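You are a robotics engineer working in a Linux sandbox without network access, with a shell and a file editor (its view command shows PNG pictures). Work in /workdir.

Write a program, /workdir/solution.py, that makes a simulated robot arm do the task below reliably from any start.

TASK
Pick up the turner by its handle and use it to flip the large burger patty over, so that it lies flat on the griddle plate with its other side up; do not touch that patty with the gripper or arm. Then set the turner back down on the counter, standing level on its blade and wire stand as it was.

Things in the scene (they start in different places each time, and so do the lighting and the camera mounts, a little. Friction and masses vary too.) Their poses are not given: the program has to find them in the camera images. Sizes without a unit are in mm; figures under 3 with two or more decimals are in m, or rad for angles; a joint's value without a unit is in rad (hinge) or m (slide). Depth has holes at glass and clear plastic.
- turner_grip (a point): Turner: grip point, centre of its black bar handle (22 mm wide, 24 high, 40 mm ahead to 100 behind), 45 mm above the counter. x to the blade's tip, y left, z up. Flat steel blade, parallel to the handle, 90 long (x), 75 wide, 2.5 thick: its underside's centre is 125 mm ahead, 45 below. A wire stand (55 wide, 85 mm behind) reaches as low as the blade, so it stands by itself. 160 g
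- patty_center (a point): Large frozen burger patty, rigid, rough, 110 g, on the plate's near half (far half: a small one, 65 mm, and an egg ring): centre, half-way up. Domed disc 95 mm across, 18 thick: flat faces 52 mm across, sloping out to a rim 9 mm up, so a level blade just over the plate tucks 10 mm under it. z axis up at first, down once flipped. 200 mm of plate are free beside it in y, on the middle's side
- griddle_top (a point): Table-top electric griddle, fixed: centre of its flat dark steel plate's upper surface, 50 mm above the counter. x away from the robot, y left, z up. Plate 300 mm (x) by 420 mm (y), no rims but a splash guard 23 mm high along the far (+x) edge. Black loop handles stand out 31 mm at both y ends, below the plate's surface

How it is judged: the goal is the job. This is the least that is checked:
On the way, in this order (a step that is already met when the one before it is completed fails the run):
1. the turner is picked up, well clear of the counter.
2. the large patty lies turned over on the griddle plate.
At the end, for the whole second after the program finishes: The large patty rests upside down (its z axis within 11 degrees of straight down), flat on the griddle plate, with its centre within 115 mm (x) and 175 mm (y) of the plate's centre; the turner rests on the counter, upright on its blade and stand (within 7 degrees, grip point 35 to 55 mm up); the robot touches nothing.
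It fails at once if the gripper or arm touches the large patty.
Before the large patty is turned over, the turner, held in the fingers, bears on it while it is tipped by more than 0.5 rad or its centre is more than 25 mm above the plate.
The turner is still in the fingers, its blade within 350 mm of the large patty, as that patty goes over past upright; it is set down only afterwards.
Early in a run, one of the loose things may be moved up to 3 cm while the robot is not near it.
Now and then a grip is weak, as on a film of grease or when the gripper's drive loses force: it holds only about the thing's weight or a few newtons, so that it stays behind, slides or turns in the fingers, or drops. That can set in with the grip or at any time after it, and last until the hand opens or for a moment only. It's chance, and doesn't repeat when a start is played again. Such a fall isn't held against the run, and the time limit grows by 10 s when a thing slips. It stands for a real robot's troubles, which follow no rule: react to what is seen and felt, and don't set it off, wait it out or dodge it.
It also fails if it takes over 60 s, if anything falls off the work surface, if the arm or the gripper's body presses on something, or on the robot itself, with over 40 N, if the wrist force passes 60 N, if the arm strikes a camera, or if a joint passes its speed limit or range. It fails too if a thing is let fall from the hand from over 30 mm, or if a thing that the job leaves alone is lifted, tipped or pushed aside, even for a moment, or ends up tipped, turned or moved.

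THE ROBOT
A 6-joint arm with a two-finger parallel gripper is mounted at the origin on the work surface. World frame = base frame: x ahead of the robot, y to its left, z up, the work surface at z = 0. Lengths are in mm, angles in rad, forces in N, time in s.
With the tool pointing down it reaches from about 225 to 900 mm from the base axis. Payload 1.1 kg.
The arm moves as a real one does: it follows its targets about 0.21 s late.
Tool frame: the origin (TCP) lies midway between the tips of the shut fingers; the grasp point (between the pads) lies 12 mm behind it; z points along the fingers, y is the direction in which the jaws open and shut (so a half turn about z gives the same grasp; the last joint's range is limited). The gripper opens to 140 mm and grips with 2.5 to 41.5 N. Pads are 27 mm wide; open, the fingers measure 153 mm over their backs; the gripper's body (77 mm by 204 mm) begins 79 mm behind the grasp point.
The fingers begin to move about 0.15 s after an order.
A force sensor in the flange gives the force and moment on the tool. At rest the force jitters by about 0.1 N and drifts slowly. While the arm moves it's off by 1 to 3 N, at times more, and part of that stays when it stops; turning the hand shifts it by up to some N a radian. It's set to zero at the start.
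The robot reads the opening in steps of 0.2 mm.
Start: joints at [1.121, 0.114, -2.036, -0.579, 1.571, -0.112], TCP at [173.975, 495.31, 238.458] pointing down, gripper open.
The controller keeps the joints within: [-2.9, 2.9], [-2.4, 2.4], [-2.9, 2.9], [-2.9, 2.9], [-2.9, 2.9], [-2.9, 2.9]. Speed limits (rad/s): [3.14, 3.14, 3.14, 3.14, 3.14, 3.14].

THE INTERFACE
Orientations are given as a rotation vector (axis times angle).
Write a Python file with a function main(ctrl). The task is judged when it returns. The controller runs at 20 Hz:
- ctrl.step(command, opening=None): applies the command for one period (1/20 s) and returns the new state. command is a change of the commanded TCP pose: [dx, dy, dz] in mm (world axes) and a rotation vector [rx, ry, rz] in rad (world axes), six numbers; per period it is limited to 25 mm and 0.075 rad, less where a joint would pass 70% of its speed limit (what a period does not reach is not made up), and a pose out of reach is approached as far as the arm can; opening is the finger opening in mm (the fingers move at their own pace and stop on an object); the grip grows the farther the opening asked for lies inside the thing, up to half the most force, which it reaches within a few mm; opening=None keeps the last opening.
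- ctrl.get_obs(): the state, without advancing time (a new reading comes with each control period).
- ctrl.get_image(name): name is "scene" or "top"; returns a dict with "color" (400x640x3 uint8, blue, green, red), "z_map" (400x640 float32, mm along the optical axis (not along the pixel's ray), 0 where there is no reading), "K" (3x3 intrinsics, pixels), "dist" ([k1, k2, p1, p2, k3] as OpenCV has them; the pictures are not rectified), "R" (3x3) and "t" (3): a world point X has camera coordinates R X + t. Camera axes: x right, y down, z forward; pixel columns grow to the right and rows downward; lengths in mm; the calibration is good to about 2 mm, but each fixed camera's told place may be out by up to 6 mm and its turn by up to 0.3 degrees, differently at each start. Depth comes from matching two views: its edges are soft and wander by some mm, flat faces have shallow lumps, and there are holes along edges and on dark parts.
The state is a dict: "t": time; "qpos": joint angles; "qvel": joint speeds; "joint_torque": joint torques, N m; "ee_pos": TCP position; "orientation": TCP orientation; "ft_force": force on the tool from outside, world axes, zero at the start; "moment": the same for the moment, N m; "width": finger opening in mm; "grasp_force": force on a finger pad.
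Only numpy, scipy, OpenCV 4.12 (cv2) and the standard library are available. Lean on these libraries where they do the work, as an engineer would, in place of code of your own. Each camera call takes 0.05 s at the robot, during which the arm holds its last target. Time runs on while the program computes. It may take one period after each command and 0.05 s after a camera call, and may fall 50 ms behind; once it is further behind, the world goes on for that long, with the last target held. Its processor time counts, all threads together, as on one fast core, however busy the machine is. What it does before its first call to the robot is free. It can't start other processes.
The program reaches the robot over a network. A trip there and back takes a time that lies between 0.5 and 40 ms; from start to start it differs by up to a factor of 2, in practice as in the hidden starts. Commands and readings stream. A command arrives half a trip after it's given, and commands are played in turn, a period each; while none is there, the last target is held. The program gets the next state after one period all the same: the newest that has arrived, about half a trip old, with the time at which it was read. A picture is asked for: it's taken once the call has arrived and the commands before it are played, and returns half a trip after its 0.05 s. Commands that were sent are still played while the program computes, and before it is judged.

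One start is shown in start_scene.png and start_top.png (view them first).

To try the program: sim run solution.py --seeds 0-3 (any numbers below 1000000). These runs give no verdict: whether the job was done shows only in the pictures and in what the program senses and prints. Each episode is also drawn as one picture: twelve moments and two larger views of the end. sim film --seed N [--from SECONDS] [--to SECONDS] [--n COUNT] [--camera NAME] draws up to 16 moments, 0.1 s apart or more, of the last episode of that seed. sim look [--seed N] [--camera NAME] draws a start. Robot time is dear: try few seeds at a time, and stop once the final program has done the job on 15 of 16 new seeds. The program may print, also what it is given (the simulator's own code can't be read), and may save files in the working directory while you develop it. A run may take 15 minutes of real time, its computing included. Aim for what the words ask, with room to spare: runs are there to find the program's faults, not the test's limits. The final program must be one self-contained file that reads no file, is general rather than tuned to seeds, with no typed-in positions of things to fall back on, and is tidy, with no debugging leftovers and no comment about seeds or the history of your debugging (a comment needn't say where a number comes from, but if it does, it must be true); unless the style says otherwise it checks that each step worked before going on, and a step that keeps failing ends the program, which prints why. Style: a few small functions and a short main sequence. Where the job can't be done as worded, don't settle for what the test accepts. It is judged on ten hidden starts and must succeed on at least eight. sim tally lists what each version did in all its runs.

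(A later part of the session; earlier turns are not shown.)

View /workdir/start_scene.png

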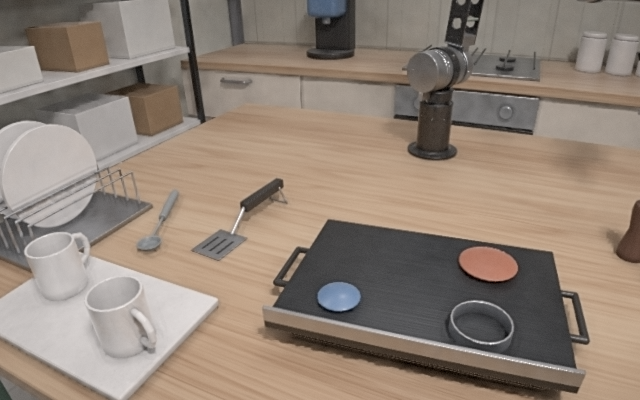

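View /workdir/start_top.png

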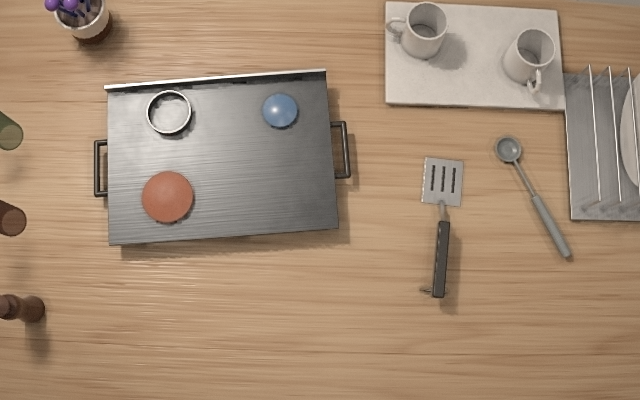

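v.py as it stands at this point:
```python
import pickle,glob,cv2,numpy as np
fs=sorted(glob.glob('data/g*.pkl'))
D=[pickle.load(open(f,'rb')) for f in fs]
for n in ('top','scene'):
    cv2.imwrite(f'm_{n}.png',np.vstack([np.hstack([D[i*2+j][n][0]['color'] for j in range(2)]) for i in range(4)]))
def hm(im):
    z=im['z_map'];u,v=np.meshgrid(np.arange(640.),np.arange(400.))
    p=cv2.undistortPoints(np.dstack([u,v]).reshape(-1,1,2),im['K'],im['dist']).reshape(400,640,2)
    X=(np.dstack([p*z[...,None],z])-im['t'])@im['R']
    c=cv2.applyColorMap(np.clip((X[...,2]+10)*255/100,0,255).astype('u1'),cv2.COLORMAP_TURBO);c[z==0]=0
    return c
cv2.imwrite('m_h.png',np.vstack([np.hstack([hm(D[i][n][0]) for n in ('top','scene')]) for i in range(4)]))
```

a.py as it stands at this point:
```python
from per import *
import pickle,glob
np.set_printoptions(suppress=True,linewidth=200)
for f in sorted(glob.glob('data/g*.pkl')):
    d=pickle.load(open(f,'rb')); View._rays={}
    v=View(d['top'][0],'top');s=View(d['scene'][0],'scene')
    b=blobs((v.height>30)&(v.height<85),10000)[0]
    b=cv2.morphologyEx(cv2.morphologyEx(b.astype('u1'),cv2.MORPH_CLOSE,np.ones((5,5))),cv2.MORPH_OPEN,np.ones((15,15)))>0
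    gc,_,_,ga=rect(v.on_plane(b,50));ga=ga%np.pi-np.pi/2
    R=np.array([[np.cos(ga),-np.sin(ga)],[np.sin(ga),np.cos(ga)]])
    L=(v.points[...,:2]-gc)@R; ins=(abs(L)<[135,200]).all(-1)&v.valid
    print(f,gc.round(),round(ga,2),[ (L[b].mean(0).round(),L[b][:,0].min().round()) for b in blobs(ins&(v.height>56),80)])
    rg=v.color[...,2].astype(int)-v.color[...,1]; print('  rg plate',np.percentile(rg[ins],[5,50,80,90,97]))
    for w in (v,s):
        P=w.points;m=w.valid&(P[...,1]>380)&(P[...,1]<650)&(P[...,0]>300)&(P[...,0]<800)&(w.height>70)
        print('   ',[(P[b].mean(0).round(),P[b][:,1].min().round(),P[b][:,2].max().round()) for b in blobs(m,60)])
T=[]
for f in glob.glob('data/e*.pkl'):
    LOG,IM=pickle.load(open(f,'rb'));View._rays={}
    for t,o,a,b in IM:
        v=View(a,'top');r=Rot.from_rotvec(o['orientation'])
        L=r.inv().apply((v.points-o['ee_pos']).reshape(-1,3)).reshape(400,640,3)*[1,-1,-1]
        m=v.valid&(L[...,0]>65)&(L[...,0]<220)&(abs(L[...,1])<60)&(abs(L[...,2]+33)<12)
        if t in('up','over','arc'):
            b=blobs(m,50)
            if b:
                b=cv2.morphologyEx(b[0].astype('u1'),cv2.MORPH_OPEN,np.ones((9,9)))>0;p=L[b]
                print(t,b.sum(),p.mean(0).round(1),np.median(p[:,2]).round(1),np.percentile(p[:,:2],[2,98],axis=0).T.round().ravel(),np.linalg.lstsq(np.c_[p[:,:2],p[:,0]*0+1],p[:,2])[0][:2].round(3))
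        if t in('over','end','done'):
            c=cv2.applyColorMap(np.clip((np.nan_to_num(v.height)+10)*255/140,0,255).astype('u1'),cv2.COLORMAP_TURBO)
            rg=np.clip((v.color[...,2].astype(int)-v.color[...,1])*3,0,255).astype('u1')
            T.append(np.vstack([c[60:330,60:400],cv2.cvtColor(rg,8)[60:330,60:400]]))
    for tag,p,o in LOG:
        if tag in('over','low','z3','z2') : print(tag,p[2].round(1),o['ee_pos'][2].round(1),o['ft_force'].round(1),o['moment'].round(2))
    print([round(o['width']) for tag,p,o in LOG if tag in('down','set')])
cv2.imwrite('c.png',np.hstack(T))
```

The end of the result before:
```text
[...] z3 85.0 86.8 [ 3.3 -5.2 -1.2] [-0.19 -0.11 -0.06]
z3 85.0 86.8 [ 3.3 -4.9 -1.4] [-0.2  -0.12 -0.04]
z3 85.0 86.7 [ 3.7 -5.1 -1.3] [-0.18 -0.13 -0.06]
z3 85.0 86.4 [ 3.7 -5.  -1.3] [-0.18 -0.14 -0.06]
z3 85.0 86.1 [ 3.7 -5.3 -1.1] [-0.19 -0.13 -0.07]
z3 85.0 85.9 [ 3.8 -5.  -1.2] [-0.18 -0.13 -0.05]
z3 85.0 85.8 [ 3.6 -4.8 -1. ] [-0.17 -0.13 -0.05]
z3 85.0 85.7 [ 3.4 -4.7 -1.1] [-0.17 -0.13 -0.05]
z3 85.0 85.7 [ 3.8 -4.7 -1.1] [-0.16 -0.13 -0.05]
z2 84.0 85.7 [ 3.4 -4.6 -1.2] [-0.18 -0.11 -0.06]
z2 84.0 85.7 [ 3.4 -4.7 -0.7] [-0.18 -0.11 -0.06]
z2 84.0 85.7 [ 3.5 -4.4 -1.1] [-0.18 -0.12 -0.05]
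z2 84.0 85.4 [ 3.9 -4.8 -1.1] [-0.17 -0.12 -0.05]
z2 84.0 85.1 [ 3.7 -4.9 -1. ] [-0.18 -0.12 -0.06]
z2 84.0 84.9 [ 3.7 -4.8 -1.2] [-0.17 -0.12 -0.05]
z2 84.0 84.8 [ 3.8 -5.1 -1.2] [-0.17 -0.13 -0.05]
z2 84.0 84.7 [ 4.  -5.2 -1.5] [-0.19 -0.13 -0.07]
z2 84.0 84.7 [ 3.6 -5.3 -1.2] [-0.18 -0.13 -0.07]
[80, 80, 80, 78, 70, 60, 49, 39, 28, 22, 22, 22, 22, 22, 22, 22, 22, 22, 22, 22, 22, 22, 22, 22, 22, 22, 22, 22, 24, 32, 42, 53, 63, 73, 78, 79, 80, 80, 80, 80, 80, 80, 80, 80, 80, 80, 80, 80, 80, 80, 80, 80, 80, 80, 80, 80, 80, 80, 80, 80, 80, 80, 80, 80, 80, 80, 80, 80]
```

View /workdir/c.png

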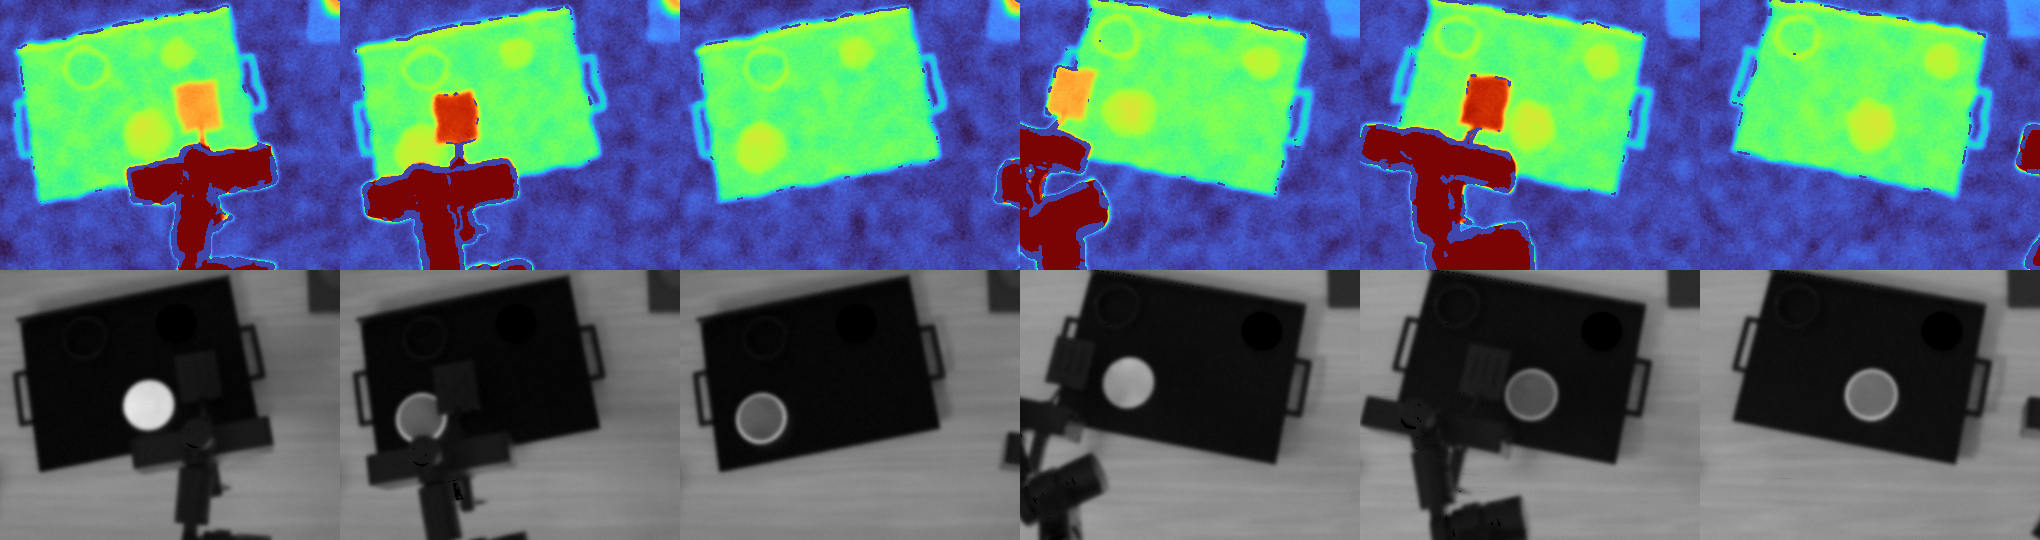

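```bash
cd /workdir; cat > solution.py <<'E'
"""Flip the large patty with the turner, then stand the turner back on the counter.

The blade's side edge is tucked under the patty's rim and levers it over its opposite rim,
toward the middle of the plate. Lengths are in mm, angles in rad, forces in N.
"""
from collections import namedtuple

import cv2
import numpy as np
from scipy.spatial import cKDTree
from scipy.spatial.transform import Rotation

PLATE_Z = 50.0
PLATE_HALF = np.array([150.0, 210.0])
PATTY_GOAL_HALF = np.array([115.0, 175.0])
PATTY_RADIUS, PATTY_FLAT_RADIUS, PATTY_RIM_Z = 47.5, 26.0, 9.0
GRIP_Z = 45.0                                   # grip point over the turner's underside
HANDLE_TOP = np.array([-30.0, 0.0, 12.0])       # centres of top faces, in the turner's frame
BLADE_TOP = np.array([125.0, 0.0, -42.5])
BLADE_HALF = np.array([45.0, 37.5])

RATE = 20
TCP_AHEAD = 12.0                                # TCP beyond the grasp point
POINT_DOWN = Rotation.from_euler("x", np.pi)
WIDE, NARROW, SHUT = 120.0, 64.0, 8.0           # finger openings
CARRY_Z = GRIP_Z + PLATE_Z + 45.0
FREE_Z = 190.0                                  # the empty hand clears the turner here
LOOKOUT_X = 300.0                               # the arm hides nothing from the top camera here
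EDGE_START, EDGE_TUCKED = -63.0, -22.0          # blade edge from the patty's centre
PATTY_TRAVEL = 125.0
ROUNDS = 5
UP = np.array([0.0, 0.0, 1.0])

Pose = namedtuple("Pose", "pos rot")
Patty = namedtuple("Patty", "pos browned flat")


class Setback(Exception):
    """A step did not work; it may on another try."""


class Failure(Exception):
    """The job cannot be finished."""


def heading(yaw, nose_up=0.0):
    return Rotation.from_euler("ZY", [yaw, -nose_up])


def yaw_of(pose):
    return pose.rot.as_euler("ZYX")[0]


def local(pose, points):
    return (points - pose.pos) @ pose.rot.as_matrix()


def at_height(pos, z):
    return np.array([pos[0], pos[1], z])


# ---------------------------------------------------------------- seeing

class View:
    """A picture as a world point per pixel, its depth levelled on the counter."""

    def __init__(self, image, rays):
        self.rays = rays
        self.eye = -image["R"].T @ image["t"]
        self.color = image["color"]
        self.redness = self.color[..., 2].astype(np.int16) - self.color[..., 1]
        depth = cv2.medianBlur(image["z_map"], 3)
        self.valid = depth > 0
        sample = (rays[::6, ::6] * depth[::6, ::6, None] + self.eye)[self.valid[::6, ::6]]
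        basis = np.c_[sample[:, :2], np.ones(len(sample))]
        plane = np.array([0.0, 0.0, np.percentile(sample[:, 2], 30)])
        for tolerance in (10, 6, 4, 4):
            counter = abs(sample[:, 2] - basis @ plane) < tolerance
            plane = np.linalg.lstsq(basis[counter], sample[counter, 2], rcond=None)[0]
        floor = (rays[..., :2] * depth[..., None] + self.eye[:2]) @ plane[:2] + plane[2]
        depth = depth * self.eye[2] / (self.eye[2] - floor)
        self.points = rays * depth[..., None] + self.eye
        self.height = np.where(self.valid, self.points[..., 2], np.nan)

    def on_plane(self, mask, z):
        """World xy at which the masked pixels' rays meet height z."""
        rays = self.rays[mask]
        return (self.eye + rays * (z - self.eye[2]) / rays[:, 2:])[:, :2].astype(np.float32)


def pixel_rays(image):
    rows, cols = image["z_map"].shape
    pixels = np.dstack(np.meshgrid(np.arange(cols), np.arange(rows))).astype(np.float32)
    xy = cv2.undistortPoints(pixels.reshape(-1, 1, 2), image["K"], image["dist"])
    return np.dstack([xy.reshape(rows, cols, 2), np.ones((rows, cols))]) @ image["R"]


def blobs(mask, min_width, min_area):
    """Connected parts of a mask, largest first, without pinholes or thin spurs (in pixels)."""
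    mask = cv2.morphologyEx(mask.astype(np.uint8), cv2.MORPH_CLOSE, np.ones((3, 3), np.uint8))
    disc = cv2.getStructuringElement(cv2.MORPH_ELLIPSE, (min_width, min_width))
    _, labels, stats, _ = cv2.connectedComponentsWithStats(cv2.morphologyEx(mask, cv2.MORPH_OPEN, disc))
    areas = stats[:, cv2.CC_STAT_AREA]
    return [labels == i for i in np.argsort(-areas) if i and areas[i] >= min_area]


def find_griddle(view):
    for blob in blobs(abs(view.height - PLATE_Z - 8) < 24, 15, 10000):
        centre, size, angle = cv2.minAreaRect(view.on_plane(blob, PLATE_Z))
        if np.allclose(sorted(size), 2 * PLATE_HALF, atol=40):
            yaw = np.radians((angle + (size[0] > size[1]) * 90 + 90) % 180 - 90)
            return Pose(at_height(centre, PLATE_Z), heading(yaw))
    raise Failure("the griddle is not in sight")


def find_clutter(view):
    """Search tree over the xy of tall things; wide holes in the depth are taken for glass."""
    xy = [view.points[view.height > PLATE_Z + 35][:, :2]]
    xy += [view.on_plane(blob, 0.0) for blob in blobs(~view.valid, 11, 150)]
    return cKDTree(np.vstack(xy))


def find_patty(view, griddle):
    """The large red disc on the plate. Its underside is browned, with a red rim."""
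    on_plate = (abs(local(griddle, view.points)) < [*(PLATE_HALF + 20), 70]).all(axis=2)
    on_plate &= view.height > PLATE_Z - 5
    red = view.redness > np.median(view.redness[on_plate]) + 14
    for blob in blobs(on_plate & red, 5, 600):
        xy = view.on_plane(blob, PLATE_Z + PATTY_RIM_Z)
        centre, radius = cv2.minEnclosingCircle(xy)
        if abs(radius - PATTY_RADIUS) < 12:
            face = np.linalg.norm(xy - centre, axis=1) < PATTY_FLAT_RADIUS
            redness = view.redness[blob]
            browned = np.median(redness[face]) < 0.78 * np.percentile(redness, 95)
            flat = abs(np.median(view.height[blob][face]) - PLATE_Z - 2 * PATTY_RIM_Z) < 6
            return Patty(at_height(centre, PLATE_Z), browned, flat)
    raise Setback("the large patty is not in sight")


def find_turner(view, griddle):
    """Pose of the grip point, from the dark bar raised over the counter or the griddle."""
    x, y, _ = abs(local(griddle, view.points)).transpose(2, 0, 1)
    ground = np.where((x < 80) & (y < PLATE_HALF[1] + 45), 15.0, 0.0)     # the loop handles
    ground[(x < PLATE_HALF[0] + 14) & (y < PLATE_HALF[1] + 14)] = PLATE_Z
    raised = (view.height > ground + 30) & (view.height < ground + 110)
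    dark = view.color.max(axis=2) < 0.8 * np.median(view.color.max(axis=2)[view.height < 8])
    for blob in blobs(raised & dark, 5, 400):
        points = view.points[blob & view.valid]
        axis = cv2.fitLine(points[:, :2].astype(np.float32), cv2.DIST_L2, 0, 0.01, 0.01).ravel()
        yaw = np.arctan(axis[1] / axis[0])      # the blade is the end away from the robot
        along, across, _ = local(Pose(points.mean(axis=0), heading(yaw)), points).T
        ends = np.percentile(along, [1, 99])
        if not (105 < np.ptp(ends) < 165 and np.std(across) < 11):
            continue
        ridge = (abs(across) < 6) & (abs(along) < 50)
        slope, top = np.polyfit(along[ridge], points[ridge, 2], 1)
        rot = heading(yaw, np.arctan(slope))
        middle = view.on_plane(blob, top).mean(axis=0)
        pose = Pose(at_height(middle, top) - rot.apply(HANDLE_TOP), rot)
        if abs(pose.pos[2] - GRIP_Z) < 8 and abs(slope) < 0.09:          # it stands on the counter
            return Pose(at_height(pose.pos, GRIP_Z), heading(yaw))
        return pose
    raise Setback("the turner's handle is not in sight")


def is_standing(turner):
    return turner.pos[2] == GRIP_Z


def find_blade(view, hand):
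    """Centre of the held blade's top in the hand's frame; None if it is not near its place."""
    points = local(hand, view.points)
    near = (abs(points - BLADE_TOP) < [85, 60, 11]).all(axis=2) & view.valid
    for blob in blobs(near & (view.redness < 30), 9, 900):
        points = points[blob & view.valid]
        return at_height(points.mean(axis=0), np.median(points[:, 2]))
    return None


# ---------------------------------------------------------------- moving

class Arm:
    """Moves the grasp point. The hand's frame is that of a well-held turner: x ahead, z up."""

    def __init__(self, ctrl):
        self.ctrl = ctrl
        self.obs = ctrl.get_obs()
        self.target = self.hand
        self.holding = False
        self.rays = None

    @property
    def hand(self):
        rot = Rotation.from_rotvec(self.obs["orientation"]) * POINT_DOWN
        return Pose(self.obs["ee_pos"] + TCP_AHEAD * rot.apply(UP), rot)

    @property
    def lift_force(self):
        return self.obs["ft_force"][2]

    def look(self):
        image = self.ctrl.get_image("top")
        self.obs = self.ctrl.get_obs()
        if self.rays is None:
            self.rays = pixel_rays(image)
        return View(image, self.rays)

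    def step(self, pos, rot=None, opening=None):
        old = self.target
        rot = old.rot if rot is None else rot
        shift = pos - old.pos - TCP_AHEAD * (rot.apply(UP) - old.rot.apply(UP))
        self.obs = self.ctrl.step(np.r_[shift, (rot * old.rot.inv()).as_rotvec()], opening)
        self.target = Pose(pos, rot)
        if self.holding and self.obs["width"] < 16:
            self.holding = False
            raise Setback("the turner slipped out of the fingers")

    def wait(self, seconds, opening=None):
        for _ in range(round(seconds * RATE)):
            self.step(self.target.pos, opening=opening)

    def move(self, pos, rot=None, speed=350.0, opening=None):
        """Straight move that eases in and out; speed is its peak, in mm/s."""
        start = self.target
        turn = np.zeros(3) if rot is None else (rot * start.rot.inv()).as_rotvec()
        seconds = np.pi / 2 * max(np.linalg.norm(pos - start.pos) / speed, np.linalg.norm(turn))
        count = int(np.ceil(RATE * max(seconds, 0.06 * np.sqrt(np.linalg.norm(pos - start.pos)))))
        for share in 0.5 - 0.5 * np.cos(np.linspace(0, np.pi, count + 1)[1:]):
            self.step(start.pos + share * (pos - start.pos),
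                      Rotation.from_rotvec(share * turn) * start.rot, opening)

    def rise_to(self, z):
        self.move(at_height(self.target.pos, max(z, self.target.pos[2])), speed=200)

    def lower_to(self, z, speed, force):
        """Lower steadily to z. Stops early, returning True, if pushed back with the force."""
        self.wait(0.35)
        readings = []
        for _ in range(4):
            self.wait(1 / RATE)
            readings.append(self.lift_force)
        free = np.mean(readings)
        for _ in range(int(RATE * ((self.target.pos[2] - z) / speed + 0.35))):
            self.step(at_height(self.target.pos, max(z, self.target.pos[2] - speed / RATE)))
            readings.append(self.lift_force)
            if np.mean(readings[-2:]) > free + force:
                self.step(at_height(self.target.pos, self.hand.pos[2]))
                return True
        return False

    def release(self):
        self.holding = False
        self.wait(0.5, NARROW)


# ---------------------------------------------------------------- the job

def survey(arm, y):
    """Draw the empty hand back toward the base, level with y, and look."""
    arm.rise_to(FREE_Z)
    arm.move(np.array([LOOKOUT_X, y, FREE_Z]), heading(0.0), speed=430)
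    arm.wait(0.3)
    return arm.look()


def check_hold(arm, view):
    """Where the blade is in the hand, provided that the turner is still held well."""
    blade = find_blade(view, arm.hand)
    if blade is None or abs(blade[0] - BLADE_TOP[0]) > 28:
        raise Setback("the turner does not sit right in the fingers")
    if arm.obs["grasp_force"] < 10:
        raise Setback("the grip is weak")
    return blade


def pick_up(arm, turner, patty, opening):
    arm.move(at_height(turner.pos, FREE_Z), turner.rot, opening=opening)
    arm.move(turner.pos + 30 * UP, speed=250)
    if arm.lower_to(turner.pos[2], speed=70, force=10):
        raise Setback("the fingers met something on the way to the handle")
    arm.wait(0.4 + opening / 400, SHUT)
    if not 18 < arm.obs["width"] < 28:
        raise Setback("the fingers did not close on the handle")
    arm.holding = True
    if arm.obs["grasp_force"] < 10:
        raise Setback("the grip is weak")
    gap = local(turner, patty.pos) - BLADE_TOP
    if np.linalg.norm(gap[:2]) < 95:            # a fallen turner may lie under the patty's rim
        aside = np.sign(gap[1]) * (abs(gap[1]) - 100)
        arm.move(turner.pos + turner.rot.apply([0, min(aside, 0) if gap[1] > 0 else max(aside, 0), 3]), speed=100)
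    arm.rise_to(CARRY_Z)
    arm.move(arm.target.pos, heading(yaw_of(turner)))
    arm.wait(0.35)
    check_hold(arm, arm.look())


def plan_flip(patty, griddle, clutter):
    """The turner's heading and the direction of the flip: toward the plate's middle, skewed
    if need be to stay on its near half and to keep the hand and the handle off the clutter."""
    x, y, _ = local(griddle, patty.pos)
    side = -1.0 if y > 0 else 1.0
    edge_to_axis = EDGE_START - BLADE_HALF[1]
    outline = np.array([[dx - BLADE_TOP[0], side * (edge_to_axis - dy), 0]
                        for dx, dy in ((-100, 12), (-85, 28), (-38, 102), (0, 102), (38, 102), (170, 38))])

    def cost(skew):
        drift = -side * np.sin(skew)
        landing = x + PATTY_TRAVEL * drift
        tip = x + (edge_to_axis - BLADE_HALF[1]) * drift + BLADE_HALF[0]
        room = clutter.query((patty.pos + (griddle.rot * heading(skew)).apply(outline))[:, :2])[0].min()
        excess = [landing + PATTY_RADIUS, tip, -80 - landing, 2 * (35 - room)]
        return np.maximum(excess, 0).sum() + 20 * abs(skew)

    rot = griddle.rot * heading(min(np.linspace(-0.3, 0.3, 13), key=cost))
    return rot, rot.apply([0, side, 0])


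def lever_path(count):
    """(forward, up) offsets of the blade's edge as the patty rolls over its cone and then its
    rim, to well past upright. The edge creeps inward on the way so that it cannot slip off."""
    cone = complex(PATTY_RADIUS - PATTY_FLAT_RADIUS, PATTY_RIM_Z)
    tilt = np.linspace(0, 1.95, count)
    radius = 34 - 9 * tilt
    contact = -radius - 1j * np.minimum(PATTY_RIM_Z, (PATTY_RADIUS - radius) * cone.imag / cone.real)
    on_flat_edge = (contact - PATTY_RADIUS + cone) * np.exp(-1j * tilt)
    on_rim = (contact - PATTY_RADIUS) * np.exp(-1j * tilt) + abs(cone)
    path = np.where(tilt < np.angle(cone), on_flat_edge, on_rim)
    return np.c_[path.real, path.imag] - [path[0].real, path[0].imag]


def lever_over(arm, direction):
    """Tuck the blade under the patty and tip it over. If the hold gives way, back out."""
    start = arm.target.pos
    arm.move(start + (EDGE_TUCKED - EDGE_START) * direction, speed=60)
    arm.wait(0.2)
    path = arm.target.pos + lever_path(50) @ [direction, UP]
    for i, pos in enumerate(path):
        arm.step(pos)
        if i in (15, 26):
            try:
                check_hold(arm, arm.look())
            except Setback:
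                for back in path[i::-1]:
                    arm.step(back)
                arm.move(start, speed=100)
                raise
    arm.wait(0.6)


def flip(arm, patty, griddle, clutter):
    """One try at turning the patty over, with the held turner."""
    def beside(blade):
        rot, direction = plan_flip(patty, griddle, clutter)
        pos = patty.pos + (EDGE_START - BLADE_HALF[1]) * direction - rot.apply(blade)
        arm.move(at_height(pos, CARRY_Z), rot)
        return direction

    beside(BLADE_TOP)
    arm.wait(0.35)
    view = arm.look()       # blade and patty from one picture: the camera's own error cancels
    blade, patty = check_hold(arm, view), find_patty(view, griddle)
    direction = beside(blade)
    level = PLATE_Z + GRIP_Z + BLADE_TOP[2] - blade[2]
    arm.move(at_height(arm.target.pos, level + 5), speed=120)
    if not arm.lower_to(level - 7, speed=7, force=1.6):
        raise Setback("the blade was not felt to touch the plate")
    lever_over(arm, direction)


def carry_home(arm, home):
    arm.rise_to(CARRY_Z)
    arm.move(at_height(home.pos, arm.target.pos[2]), home.rot)
    arm.wait(0.3)


def turn_patty(arm, patty, griddle, clutter, home):
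    for _ in range(2):
        flip(arm, patty, griddle, clutter)
        carry_home(arm, home)
        view = arm.look()
        patty = find_patty(view, griddle)
        if patty.browned:
            return
        print("the patty did not go over")
        check_hold(arm, view)
    raise Setback("the patty does not go over with this grip")


def put_down(arm, home):
    """Lower the turner to the counter, which also levels it if it has turned in the fingers."""
    margin = 25.0
    if np.linalg.norm((arm.target.pos - home.pos)[:2]) > 1:
        carry_home(arm, home)
    if arm.target.pos[2] > CARRY_Z - 1:
        blade = find_blade(arm.look(), arm.hand)
        if blade is not None:
            margin = 5 + abs(blade[2] - BLADE_TOP[2])
        arm.move(home.pos + margin * UP, speed=180)
    arm.lower_to(home.pos[2], speed=15, force=12)


def do_job(arm):
    view = arm.look()
    griddle, clutter = find_griddle(view), find_clutter(view)
    y, home = find_turner(view, griddle).pos[1], None
    for round_ in range(ROUNDS + 1):
        view = survey(arm, y)
        try:
            turner, patty = find_turner(view, griddle), find_patty(view, griddle)
            if patty.browned and is_standing(turner):
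                return patty, griddle
            if round_ == ROUNDS:
                break
            opening = NARROW if home else WIDE      # at first it may yet be moved
            home = home or turner
            pick_up(arm, turner, patty, opening)
            if not patty.browned:
                turn_patty(arm, patty, griddle, clutter, home)
        except Setback as why:
            print(f"{arm.obs['t']:.1f} s: {why}")
        try:
            if arm.holding:
                put_down(arm, home)
        except Setback as why:
            print(f"{arm.obs['t']:.1f} s: {why}")
        arm.release()
        y = arm.target.pos[1]
    raise Failure(f"not done after {ROUNDS} rounds")


def main(ctrl):
    arm = Arm(ctrl)
    try:
        patty, griddle = do_job(arm)
        offset = local(griddle, patty.pos)[:2]
        if not patty.flat or (abs(offset) > PATTY_GOAL_HALF).any():
            raise Failure(f"the patty is turned, but does not lie well on the plate, at {offset.round()}")
        print(f"done: the patty lies turned over at {offset.round()} on the plate, the turner stands")
    except (Failure, Setback) as why:
        print(f"stopped: {why}")
E
cat > t.py <<'E'
from solution import *
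import pickle,glob,time
np.set_printoptions(suppress=True,precision=1,linewidth=200)
for f in sorted(glob.glob('data/g*.pkl')):
    d=pickle.load(open(f,'rb'));rays=pixel_rays(d['top'][0])
    for im in d['top'][:2]:
        t=time.time();v=View(im,rays);t1=time.time();g=find_griddle(v);c=find_clutter(v);t2=time.time();p=find_patty(v,g);T=find_turner(v,g)
        print(g.pos,round(yaw_of(g),3),p,T.pos,round(yaw_of(T),3),round(plan_flip(p,g,c)[0].as_rotvec()[2]-yaw_of(g),2),round(t1-t,3),round(t2-t1,3),round(time.time()-t2,3))
for f in glob.glob('data/e*.pkl'):
    LOG,IM=pickle.load(open(f,'rb'));rays=pixel_rays(IM[0][2]);g=find_griddle(View(IM[0][2],rays))
    for t,o,a,b in IM:
        v=View(a,rays);rot=Rotation.from_rotvec(o['orientation'])*POINT_DOWN
        try:p=find_patty(v,g)
        except Setback: p=None
        print(t,find_blade(v,Pose(o['ee_pos']+12*UP,rot)),p)
print(lever_path(50)[::4].T)
E
python3 t.py
```

```text
[690.4 105.5  50. ] -0.176 Patty(pos=array([633.8, 160.8,  50. ]), browned=np.False_, flat=np.True_) [ 553.1 -247.7   45. ] -0.179 0.0 0.01 0.012 0.039
[689.6 104.7  50. ] -0.174 Patty(pos=array([633.8, 160.8,  50. ]), browned=np.False_, flat=np.True_) [ 551.3 -248.    45. ] -0.181 -0.0 0.01 0.009 0.03
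[693.6 166.8  50. ] 0.164 Patty(pos=array([622.3, 137.9,  50. ]), browned=np.False_, flat=np.True_) [ 480.3 -264.2   45. ] -0.162 0.0 0.012 0.009 0.029
[692.8 166.2  50. ] 0.179 Patty(pos=array([622.3, 137.9,  50. ]), browned=np.False_, flat=np.True_) [ 481.  -263.8   45. ] -0.145 0.0 0.008 0.009 0.03
[706.1 102.7  50. ] -0.184 Patty(pos=array([665. , 194.6,  50. ]), browned=np.False_, flat=np.True_) [ 537.1 -273.5   45. ] -0.087 0.0 0.009 0.008 0.03
[708.8 101.6  50. ] -0.208 Patty(pos=array([665.1, 194.5,  50. ]), browned=np.False_, flat=np.True_) [ 535.7 -273.7   45. ] -0.065 -0.0 0.009 0.008 0.03
[674.6  94.1  50. ] 0.029 Patty(pos=array([598.8,  80.1,  50. ]), browned=np.False_, flat=np.True_) [ 494.1 -261.8   45. ] -0.149 -0.0 0.012 0.008 0.03
[674.8  95.3  50. ] 0.031 Patty(pos=array([598.6,  80.2,  50. ]), browned=np.False_, flat=np.True_) [ 494.8 -262.5   45. ] -0.151 0.0 0.008 0.008 0.03
[692.7 106.2  50. ] -0.044 Patty(pos=array([639.8, 134.8,  50. ]), browned=np.False_, flat=np.True_) [ 478.2 -301.7   45. ] -0.037 -0.0 0.008 0.008 0.029
[693.4 108.   50. ] -0.053 Patty(pos=array([639.9, 134.8,  50. ]), browned=np.False_, flat=np.True_) [ 476.2 -301.9   45. ] -0.041 0.0 0.008 0.008 0.03
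[709.2 145.2  50. ] -0.103 Patty(pos=array([629.3, 127.5,  50. ]), browned=np.False_, flat=np.True_) [ 505.3 -252.5   45. ] -0.288 0.0 0.013 0.009 0.031
[707.7 144.   50. ] -0.079 Patty(pos=array([629.3, 127.5,  50. ]), browned=np.False_, flat=np.True_) [ 505.2 -251.8   45. ] -0.271 -0.0 0.008 0.008 0.03
[713.1 116.5  50. ] -0.17 Patty(pos=array([644.6, 104.9,  50. ]), browned=np.False_, flat=np.True_) [ 533.7 -262.3   45. ] 0.027 0.0 0.008 0.009 0.031
[713.4 117.4  50. ] -0.181 Patty(pos=array([644.6, 105.1,  50. ]), browned=np.False_, flat=np.True_) [ 534.6 -261.    45. ] 0.041 0.0 0.008 0.009 0.03
[698.4 149.9  50. ] -0.106 Patty(pos=array([635.9, 231.8,  50. ]), browned=np.False_, flat=np.True_) [ 547.9 -300.2   45. ] 0.314 -0.05 0.011 0.009 0.03
[700.5 151.7  50. ] -0.117 Patty(pos=array([635.8, 231.9,  50. ]), browned=np.False_, flat=np.True_) [ 550. -299.   45.] 0.337 -0.05 0.008 0.009 0.031
hover None Patty(pos=array([622.3, 137.9,  50. ]), browned=np.False_, flat=np.True_)
down [144.4  -4.9 -47.2] Patty(pos=array([622.3, 137.9,  50. ]), browned=np.False_, flat=np.True_)
closed [148.4   5.  -46.1] Patty(pos=array([622.3, 137.8,  50. ]), browned=np.False_, flat=np.True_)
up [149.9   7.5 -45.8] Patty(pos=array([622.3, 137.8,  50. ]), browned=np.False_, flat=np.True_)
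over [154.1   7.3 -43.1] Patty(pos=array([622.1, 138.1,  50. ]), browned=np.False_, flat=np.True_)
low [144.4  -2.8 -48.2] Patty(pos=array([622.3, 137.9,  50. ]), browned=np.False_, flat=np.True_)
tuck [143.7  -8.9 -44.4] Patty(pos=array([619.1, 158.6,  50. ]), browned=np.False_, flat=np.True_)
arc [157.3   3.4 -42.1] Patty(pos=array([619.5, 164.1,  50. ]), browned=np.False_, flat=np.True_)
arc [155.    6.8 -40.4] Patty(pos=array([620.9, 178.5,  50. ]), browned=np.False_, flat=np.False_)
arc [154.6   8.2 -41.5] Patty(pos=array([623.1, 195.5,  50. ]), browned=np.False_, flat=np.False_)
arc [152.8   7.6 -41.6] None
arc [154.9  10.6 -42.2] None
done [153.5   6.7 -42.8] Patty(pos=array([599.3, 264.1,  50. ]), browned=np.True_, flat=np.True_)
end None Patty(pos=array([599. , 264.4,  50. ]), browned=np.True_, flat=np.True_)
hover None Patty(pos=array([665. , 194.5,  50. ]), browned=np.False_, flat=np.True_)
down [132.  -13.  -45.4] Patty(pos=array([665.1, 194.5,  50. ]), browned=np.False_, flat=np.True_)
closed [133.   -0.7 -42.8] Patty(pos=array([665.1, 194.4,  50. ]), browned=np.False_, flat=np.True_)
up [133.6  -0.8 -43.1] Patty(pos=array([665.1, 194.5,  50. ]), browned=np.False_, flat=np.True_)
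over [137.4   0.2 -45. ] Patty(pos=array([665.4, 194.1,  50. ]), browned=np.False_, flat=np.True_)
low [136.8 -15.  -46.2] Patty(pos=array([665.5, 194.8,  50. ]), browned=np.False_, flat=np.True_)
tuck [138.2   5.1 -44.8] Patty(pos=array([662.4, 181.8,  50. ]), browned=np.False_, flat=np.True_)
arc [135.3   5.5 -41.4] Patty(pos=array([662.9, 178.9,  50. ]), browned=np.False_, flat=np.True_)
arc [140.    3.2 -41.5] Patty(pos=array([662.8, 174.4,  50. ]), browned=np.False_, flat=np.False_)
arc [138.    1.6 -41.6] Patty(pos=array([663.5, 159. ,  50. ]), browned=np.False_, flat=np.False_)
arc [138.2   0.3 -40.4] Patty(pos=array([663.6, 148. ,  50. ]), browned=np.False_, flat=np.False_)
arc [136.2  -5.5 -41.3] None
done [137.1  -1.4 -41.8] Patty(pos=array([641.5,  77.2,  50. ]), browned=np.True_, flat=np.True_)
end None Patty(pos=array([641.2,  78.1,  50. ]), browned=np.True_, flat=np.True_)
[[ 0.   2.6  6.4 11.3 17.6 25.1 33.9 43.7 54.2 64.9 75.7 86.2 96.2]
 [ 0.   8.6 16.6 25.5 35.2 43.7 51.  56.8 61.  63.4 64.  62.9 60.3]]
```

```bash
cd /workdir; python3 - <<'E'
s=open('solution.py').read()
s=s.replace("turner.rot.apply([0, min(aside, 0) if gap[1] > 0 else max(aside, 0), 3])","turner.rot.apply([0, aside, 3])")
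open('solution.py','w').write(s)
E
cat > hook.py <<'E'

# ---- development logging
import pickle
np.set_printoptions(suppress=True,precision=1,linewidth=200)
_L=[];_I=[];_S={}
class _C:
    def __init__(s,c): s.c=c;s.t=0
    def get_obs(s): return s.c.get_obs()
    def get_image(s,n):
        i=s.c.get_image(n);_I.append((s.c.get_obs(),i));return i
    def step(s,c,op=None):
        op=_inject(s,op)
        o=s.c.step(c,op);_L.append(o);s.t=o['t'];_S['t']=o['t'];return o
def _inject(s,op): return op
def _w(name,f):
    g=globals()[name]
    def h(*a,**k):
        r=g(*a,**k);print('  %.1f'%_S.get('t',0),name,f(r,*a));return r
    globals()[name]=h
_w('find_blade',lambda r,*a:r)
_w('find_turner',lambda r,*a:(r.pos,np.round(r.rot.as_euler('ZYX'),2).tolist()))
_w('find_patty',lambda r,v,g:(local(g,r.pos)[:2],bool(r.browned),bool(r.flat)))
_lt=Arm.lower_to
def _lt2(s,z,speed,force):
    n=len(_L);r=_lt(s,z,speed,force)
    if force<5 or r: print('  %.1f'%_S['t'],'lower',r,'z %.1f'%s.hand.pos[2],np.array([o['ft_force'][2] for o in _L[n+7:]]))
    return r
Arm.lower_to=_lt2
_m=main
def main(ctrl):
    try:_m(_C(ctrl))
    finally:
        h=[o for o in _L if 16<o['width']<26 and o['grasp_force']>0]
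        print('  low grip at',[round(o['t'],1) for o in h if o['grasp_force']<15][:30])
        n='data/r%d.pkl'%abs(_I[0][1]['t'][0]*1000);print('  ',n);pickle.dump((_L,_I),open(n,'wb'))
E
cat solution.py hook.py > dev.py; sim run dev.py --seeds 2-7
```

```text
seed 2: ran (27.1 s, 0.19 s of it while the program computed)
  peaks (forces smoothed over 0.04 s; joint_speed as a share of its limit): {'wrist_N': 4.16, 'joint_speed': 0.51}
  printed:
      0.0 find_turner (array([ 553.1, -247.7,   45. ]), [-0.18, 0.0, 0.0])
      3.2 find_turner (array([ 567.4, -237. ,   45. ]), [-0.18, 0.0, 0.0])
      3.2 find_patty (array([-65.8,  44.7]), False, True)
      8.5 find_blade [131.    1.8 -42.7]
      11.3 find_blade [123.9   0.9 -44.4]
      11.3 find_patty (array([-65.5,  44.4]), False, True)
      13.8 lower True z 95.6 [-1.3 -1.1 -1.4 -1.6 -1.5 -1.7 -1.2 -0.8 -1.2 -1.3 -0.6 -1.3 -1.1 -1.3 -1.4 -1.1 -1.1 -1.4 -0.7 -0.9 -1.6 -0.8 -1.2 -1.  -1.4 -1.2 -1.1 -0.1  0.9  1.9]
      15.9 find_blade [121.2   6.1 -46.1]
      16.5 find_blade [121.2   6.  -46. ]
      20.4 find_patty (array([-73.3, -67.7]), True, True)
      20.4 find_blade [131.3   1.6 -42.9]
      25.7 find_turner (array([ 566. , -233.9,   45. ]), [-0.19, 0.0, 0.0])
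      25.7 find_patty (array([-73.2, -67.7]), True, True)
    done: the patty lies turned over at [-73. -68.] on the plate, the turner stands
      low grip at [7.3]
       data/r84494.pkl
seed 3: ran (32.4 s, 0.21 s of it while the program computed)
  peaks (forces smoothed over 0.04 s; joint_speed as a share of its limit): {'wrist_N': 4.99, 'joint_speed': 0.52}
  printed:
      0.0 find_turner (array([ 494.1, -261.8,   45. ]), [-0.15, 0.0, 0.0])
      3.3 find_turner (array([ 519. , -270.2,   45. ]), [-0.15, 0.0, 0.0])
      3.3 find_patty (array([-76.2, -11.6]), False, True)
    7.7 s: the turner slipped out of the fingers
      10.0 find_turner (array([ 519.8, -271.8,   45. ]), [-0.17, 0.0, 0.0])
      10.0 find_patty (array([-76.2, -11.7]), False, True)
      14.8 find_blade [123.1  -4.2 -44.6]
      16.4 find_blade [122.1  -5.3 -45.3]
      16.4 find_patty (array([-76.3, -11.6]), False, True)
      19.1 lower True z 95.7 [-2.  -1.9 -1.8 -1.4 -1.9 -1.8 -1.6 -2.  -1.7 -1.7 -1.5 -1.6 -1.4 -1.7 -1.4 -1.5 -1.2 -1.3 -1.5 -1.9 -1.9 -2.2 -2.  -2.1 -1.8 -2.2 -1.9 -2.1 -1.7 -1.6  1.5  2.5]
      21.2 find_blade [118.5  -7.6 -49. ]
      21.8 find_blade [118.6  -6.1 -47.3]
      25.7 find_patty (array([-78.3, 107.4]), True, True)
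      25.7 find_blade [124.2  -6.  -43.3]
      30.9 find_turner (array([ 516.7, -272.9,   45. ]), [-0.18, 0.0, 0.0])
      30.9 find_patty (array([-78.2, 107.5]), True, True)
    done: the patty lies turned over at [-78. 107.] on the plate, the turner stands
      low grip at [7.1, 7.4, 7.4, 7.5, 7.5, 7.6, 7.6, 13.5]
       data/r62489.pkl
seed 4: ran (26.71 s, 0.2 s of it while the program computed)
  peaks (forces smoothed over 0.04 s; joint_speed as a share of its limit): {'wrist_N': 3.1, 'joint_speed': 0.52}
  printed:
      0.0 find_turner (array([ 533.7, -262.3,   45. ]), [0.03, 0.0, 0.0])
      3.3 find_turner (array([ 555.5, -270.9,   45. ]), [0.05, 0.0, 0.0])
      3.3 find_patty (array([-65.3, -22.9]), False, True)
      8.5 find_blade [121.3  -0.9 -46.3]
      10.3 find_blade [126.3  -0.6 -45.5]
      10.3 find_patty (array([-65.5, -22.5]), False, True)
      13.1 lower True z 95.5 [-1.  -0.9 -1.1 -1.  -1.1 -1.3 -1.2 -1.2 -0.7 -1.  -0.9 -0.8 -1.1 -1.4 -1.4 -1.1 -1.3 -1.2 -1.3 -0.7 -0.7 -1.3 -1.1 -1.5 -1.3 -1.  -1.  -0.9 -0.8 -1.2 -0.7  0.6  2.2  2.8]
      15.2 find_blade [123.6  -6.  -47. ]
      15.8 find_blade [124.9  -4.6 -45.6]
      19.9 find_patty (array([-72.4,  96.8]), True, True)
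      19.9 find_blade [123.5  -1.6 -44.1]
      25.3 find_turner (array([ 553.6, -270.6,   45. ]), [0.0, 0.0, 0.0])
      25.3 find_patty (array([-72.1,  96.4]), True, True)
    done: the patty lies turned over at [-72.  96.] on the plate, the turner stands
      low grip at [7.3]
       data/r113768.pkl
seed 5: ran (26.26 s, 0.18 s of it while the program computed)
  peaks (forces smoothed over 0.04 s; joint_speed as a share of its limit): {'wrist_N': 5.19, 'joint_speed': 0.52}
  printed:
      0.0 find_turner (array([ 505.3, -252.5,   45. ]), [-0.29, 0.0, 0.0])
      3.2 find_turner (array([ 503., -252.,   45.]), [-0.27, 0.0, 0.0])
      3.2 find_patty (array([-77.5, -25.9]), False, True)
      8.2 find_blade [107.7  -1.5 -44.2]
      10.0 find_blade [ 99.   -2.3 -44.1]
      10.0 find_patty (array([-77.6, -25.9]), False, True)
      12.7 lower True z 95.6 [-1.4 -1.4 -1.4 -1.4 -1.4 -1.2 -0.9 -0.5 -1.5 -1.2 -1.1 -1.1 -1.5 -1.  -1.4 -1.3 -1.  -1.1 -0.9 -1.  -1.2 -1.2 -1.4 -1.  -1.6 -0.9  0.4  1.9  3.6]
      14.8 find_blade [100.6  -7.6 -45.6]
      15.5 find_blade [104.7  -5.4 -45.7]
      19.5 find_patty (array([-85.8,  96.2]), True, True)
      19.5 find_blade [107.2  -3.6 -45.1]
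      24.8 find_turner (array([ 475.1, -243. ,   45. ]), [-0.28, 0.0, 0.0])
      24.8 find_patty (array([-85.6,  95.9]), True, True)
    done: the patty lies turned over at [-86.  96.] on the plate, the turner stands
      low grip at [7.0]
       data/r63687.pkl
seed 6: ran (27.2 s, 0.12 s of it while the program computed)
  peaks (forces smoothed over 0.04 s; joint_speed as a share of its limit): {'wrist_N': 3.0, 'joint_speed': 0.53}
  printed:
      0.0 find_turner (array([ 478.2, -301.7,   45. ]), [-0.04, 0.0, 0.0])
      3.4 find_turner (array([ 500.2, -304. ,   45. ]), [-0.06, 0.0, 0.0])
      3.4 find_patty (array([-54.1,  26.3]), False, True)
      8.3 find_blade [125.4  -4.  -45.3]
      11.2 find_blade [122.8  -3.8 -44.5]
      11.2 find_patty (array([-54.1,  26.1]), False, True)
      13.8 lower True z 95.5 [-1.3 -0.8 -0.7 -0.6 -0.7 -0.7 -0.4 -1.  -1.1 -1.1 -1.1 -1.5 -1.  -1.3 -1.7 -1.7 -1.4 -1.4 -1.3 -1.2 -1.6 -1.1 -1.4 -1.3 -1.7 -0.9 -1.2 -0.9  0.3  1.4  2.4]
      15.9 find_blade [122.   -0.3 -46.9]
      16.6 find_blade [124.8  -0.4 -44.7]
      20.5 find_patty (array([-59.1, -94.7]), True, True)
      20.5 find_blade [125.9  -3.4 -44.4]
      25.8 find_turner (array([ 501., -306.,   45.]), [-0.1, 0.0, 0.0])
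      25.8 find_patty (array([-58.9, -94.9]), True, True)
    done: the patty lies turned over at [-59. -95.] on the plate, the turner stands
      low grip at []
       data/r85150.pkl
seed 7: ran (28.62 s, 0.12 s of it while the program computed)
  peaks (forces smoothed over 0.04 s; joint_speed as a share of its limit): {'wrist_N': 4.39, 'joint_speed': 0.53}
  printed:
      0.0 find_turner (array([ 547.9, -300.2,   45. ]), [0.31, 0.0, 0.0])
      3.4 find_turner (array([ 535.4, -309.3,   45. ]), [0.31, 0.0, 0.0])
      3.4 find_patty (array([-71.2,  74.9]), False, True)
      8.5 find_blade [125.3  -2.2 -44.5]
      11.9 find_blade [120.7  -5.3 -44.4]
      11.9 find_patty (array([-71.6,  75.1]), False, True)
      14.6 lower True z 95.5 [-0.7 -0.5 -0.7 -1.1 -0.9 -0.8 -1.1 -0.8 -1.  -0.8 -1.1 -0.7 -1.3 -1.3 -1.3 -0.9 -1.1 -1.7 -1.5 -1.6 -1.7 -1.5 -1.  -1.3 -1.  -1.  -1.5 -0.6  0.6  1.5  2.5]
      16.7 find_blade [125.4   0.7 -46.6]
      17.3 find_blade [122.2   1.4 -46.3]
      21.9 find_patty (array([-84. , -36.8]), True, True)
      21.9 find_blade [125.3  -2.8 -44.9]
      27.2 find_turner (array([ 533.3, -309.6,   45. ]), [0.33, 0.0, 0.0])
      27.2 find_patty (array([-84.3, -36.8]), True, True)
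    done: the patty lies turned over at [-84. -37.] on the plate, the turner stands
      low grip at []
       data/r67998.pkl
seed 2 drawn, picture: /workdir/pics/film_16_2.png
seed 3 drawn, picture: /workdir/pics/film_16_3.png
seed 4 drawn, picture: /workdir/pics/film_16_4.png
seed 5 drawn, picture: /workdir/pics/film_16_5.png
seed 6 drawn, picture: /workdir/pics/film_16_6.png
seed 7 drawn, picture: /workdir/pics/film_16_7.png
6 run
```

View /workdir/pics/film_16_3.png

```bash
cd /workdir; python3 - <<'E'
import pickle,numpy as np
np.set_printoptions(suppress=True,precision=2,linewidth=200)
L,I=pickle.load(open('data/r62489.pkl','rb'))
for o in L:
    if 6.9<o['t']<7.9 or 22.5<o['t']<22.6 : print(round(o['t'],2),o['ee_pos'],o['width'],round(o['grasp_force'],1),o['ft_force'],o['moment'])
E
sim tally; sim film --seed 5 --from 2 --to 8 --n 8 --camera top
```

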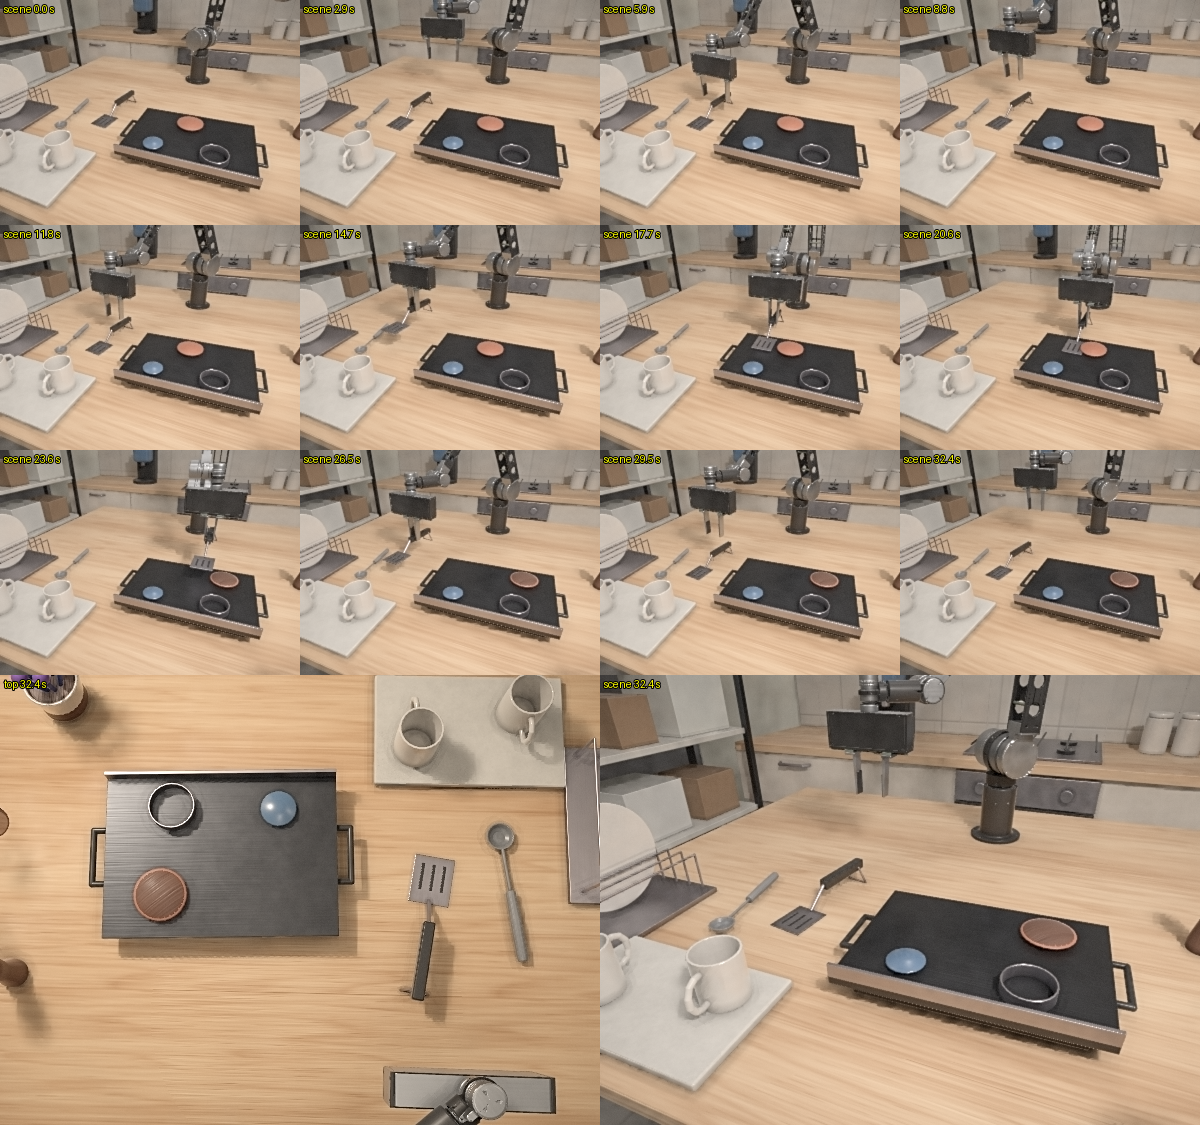

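```text
6.94 [ 519.49 -269.55   33.95] 69.608 0.0 [-0.4  -1.22  0.15] [-0.03 -0.   -0.01]
6.99 [ 519.48 -269.54   33.91] 58.534 0.0 [-0.   -1.47  0.14] [-0.02 -0.02 -0.02]
7.04 [ 519.47 -269.55   33.88] 47.686 0.0 [-0.33 -1.56  0.25] [-0.03 -0.01 -0.01]
7.09 [ 519.46 -269.53   33.85] 36.837999999999994 0.0 [ 0.02 -1.6   0.37] [-0.03 -0.01 -0.02]
7.14 [ 519.53 -269.4    33.84] 25.99 2.2 [-1.42  0.31  1.89] [0.63 0.11 0.06]
7.19 [ 519.39 -269.53   33.82] 21.922 20.7 [-0.71 -1.64  0.71] [-0.06  0.23 -0.01]
7.24 [ 519.39 -269.54   33.82] 21.922 20.7 [ 0.36 -1.52  0.6 ] [-0.04  0.08 -0.  ]
7.29 [ 519.39 -269.53   33.82] 21.922 20.7 [-0.25 -1.79  0.61] [ 0.    0.06 -0.02]
7.34 [ 519.39 -269.54   33.83] 21.922 20.7 [ 0.19 -1.63  0.89] [-0.01  0.06 -0.02]
7.39 [ 519.22 -269.46   34.01] 21.922 7.0 [-0.01 -2.08 -1.19] [-0.12 -0.02  0.01]
7.44 [ 518.81 -269.2    35.15] 21.922 4.5 [-0.5  -2.28 -1.86] [-0.19  0.03 -0.  ]
7.49 [ 518.35 -268.91   37.81] 21.922 4.3 [ 0.51 -2.81 -1.71] [-0.2   0.02 -0.01]
7.54 [ 517.97 -268.65   42.13] 21.922 4.2 [ 0.63 -2.19 -2.09] [-0.18  0.01  0.  ]
7.59 [ 517.97 -268.65   48.21] 21.922 4.2 [-0.15 -1.92 -1.84] [-0.13  0.01 -0.01]
7.64 [ 518.28 -268.79   55.73] 21.017999999999997 1.2 [ 0.63 -1.24 -1.95] [-0.23 -0.05  0.  ]
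7.69 [ 518.66 -268.93   64.15] 12.655999999999999 0.0 [-0.59 -2.49 -1.81] [-0.04 -0.   -0.02]
7.74 [ 518.91 -269.1    73.1 ] 9.492 0.0 [-0.42 -2.2  -1.18] [-0.04  0.   -0.02]
7.79 [ 519.19 -269.27   82.28] 8.588000000000001 0.0 [-0.74 -2.67 -0.15] [-0.03 -0.   -0.01]
7.84 [ 519.7  -269.61   90.65] 8.136 0.0 [-0.91 -3.02  0.12] [-0.03  0.01 -0.01]
7.89 [ 520.1  -269.86   96.86] 9.718 0.0 [-0.43 -2.27  1.02] [-0.04 -0.   -0.01]
22.54 [476.8   84.48 146.91] 21.922 20.7 [ 0.26 -2.08 -1.15] [-0.11 -0.01 -0.05]
22.59 [476.7   87.17 147.36] 21.922 20.7 [ 0.3  -2.49 -1.68] [-0.1  -0.01 -0.04]
version 1, grab.py: 8 runs, on seeds 0-7; peak wrist force 0 N, highest fall 0 mm, largest shift of a thing to be left alone 0 mm
version 2, e1.py: 2 runs, on seeds 0-1; peak wrist force 5 N, highest fall 12 mm, largest shift of a thing to be left alone 0 mm
version 3, dev.py: 6 runs, on seeds 2-7; peak wrist force 5 N, highest fall 12 mm, largest shift of a thing to be left alone 0 mm
The program as it stands hasn't run.
picture: /workdir/pics/part_0_5.png
```

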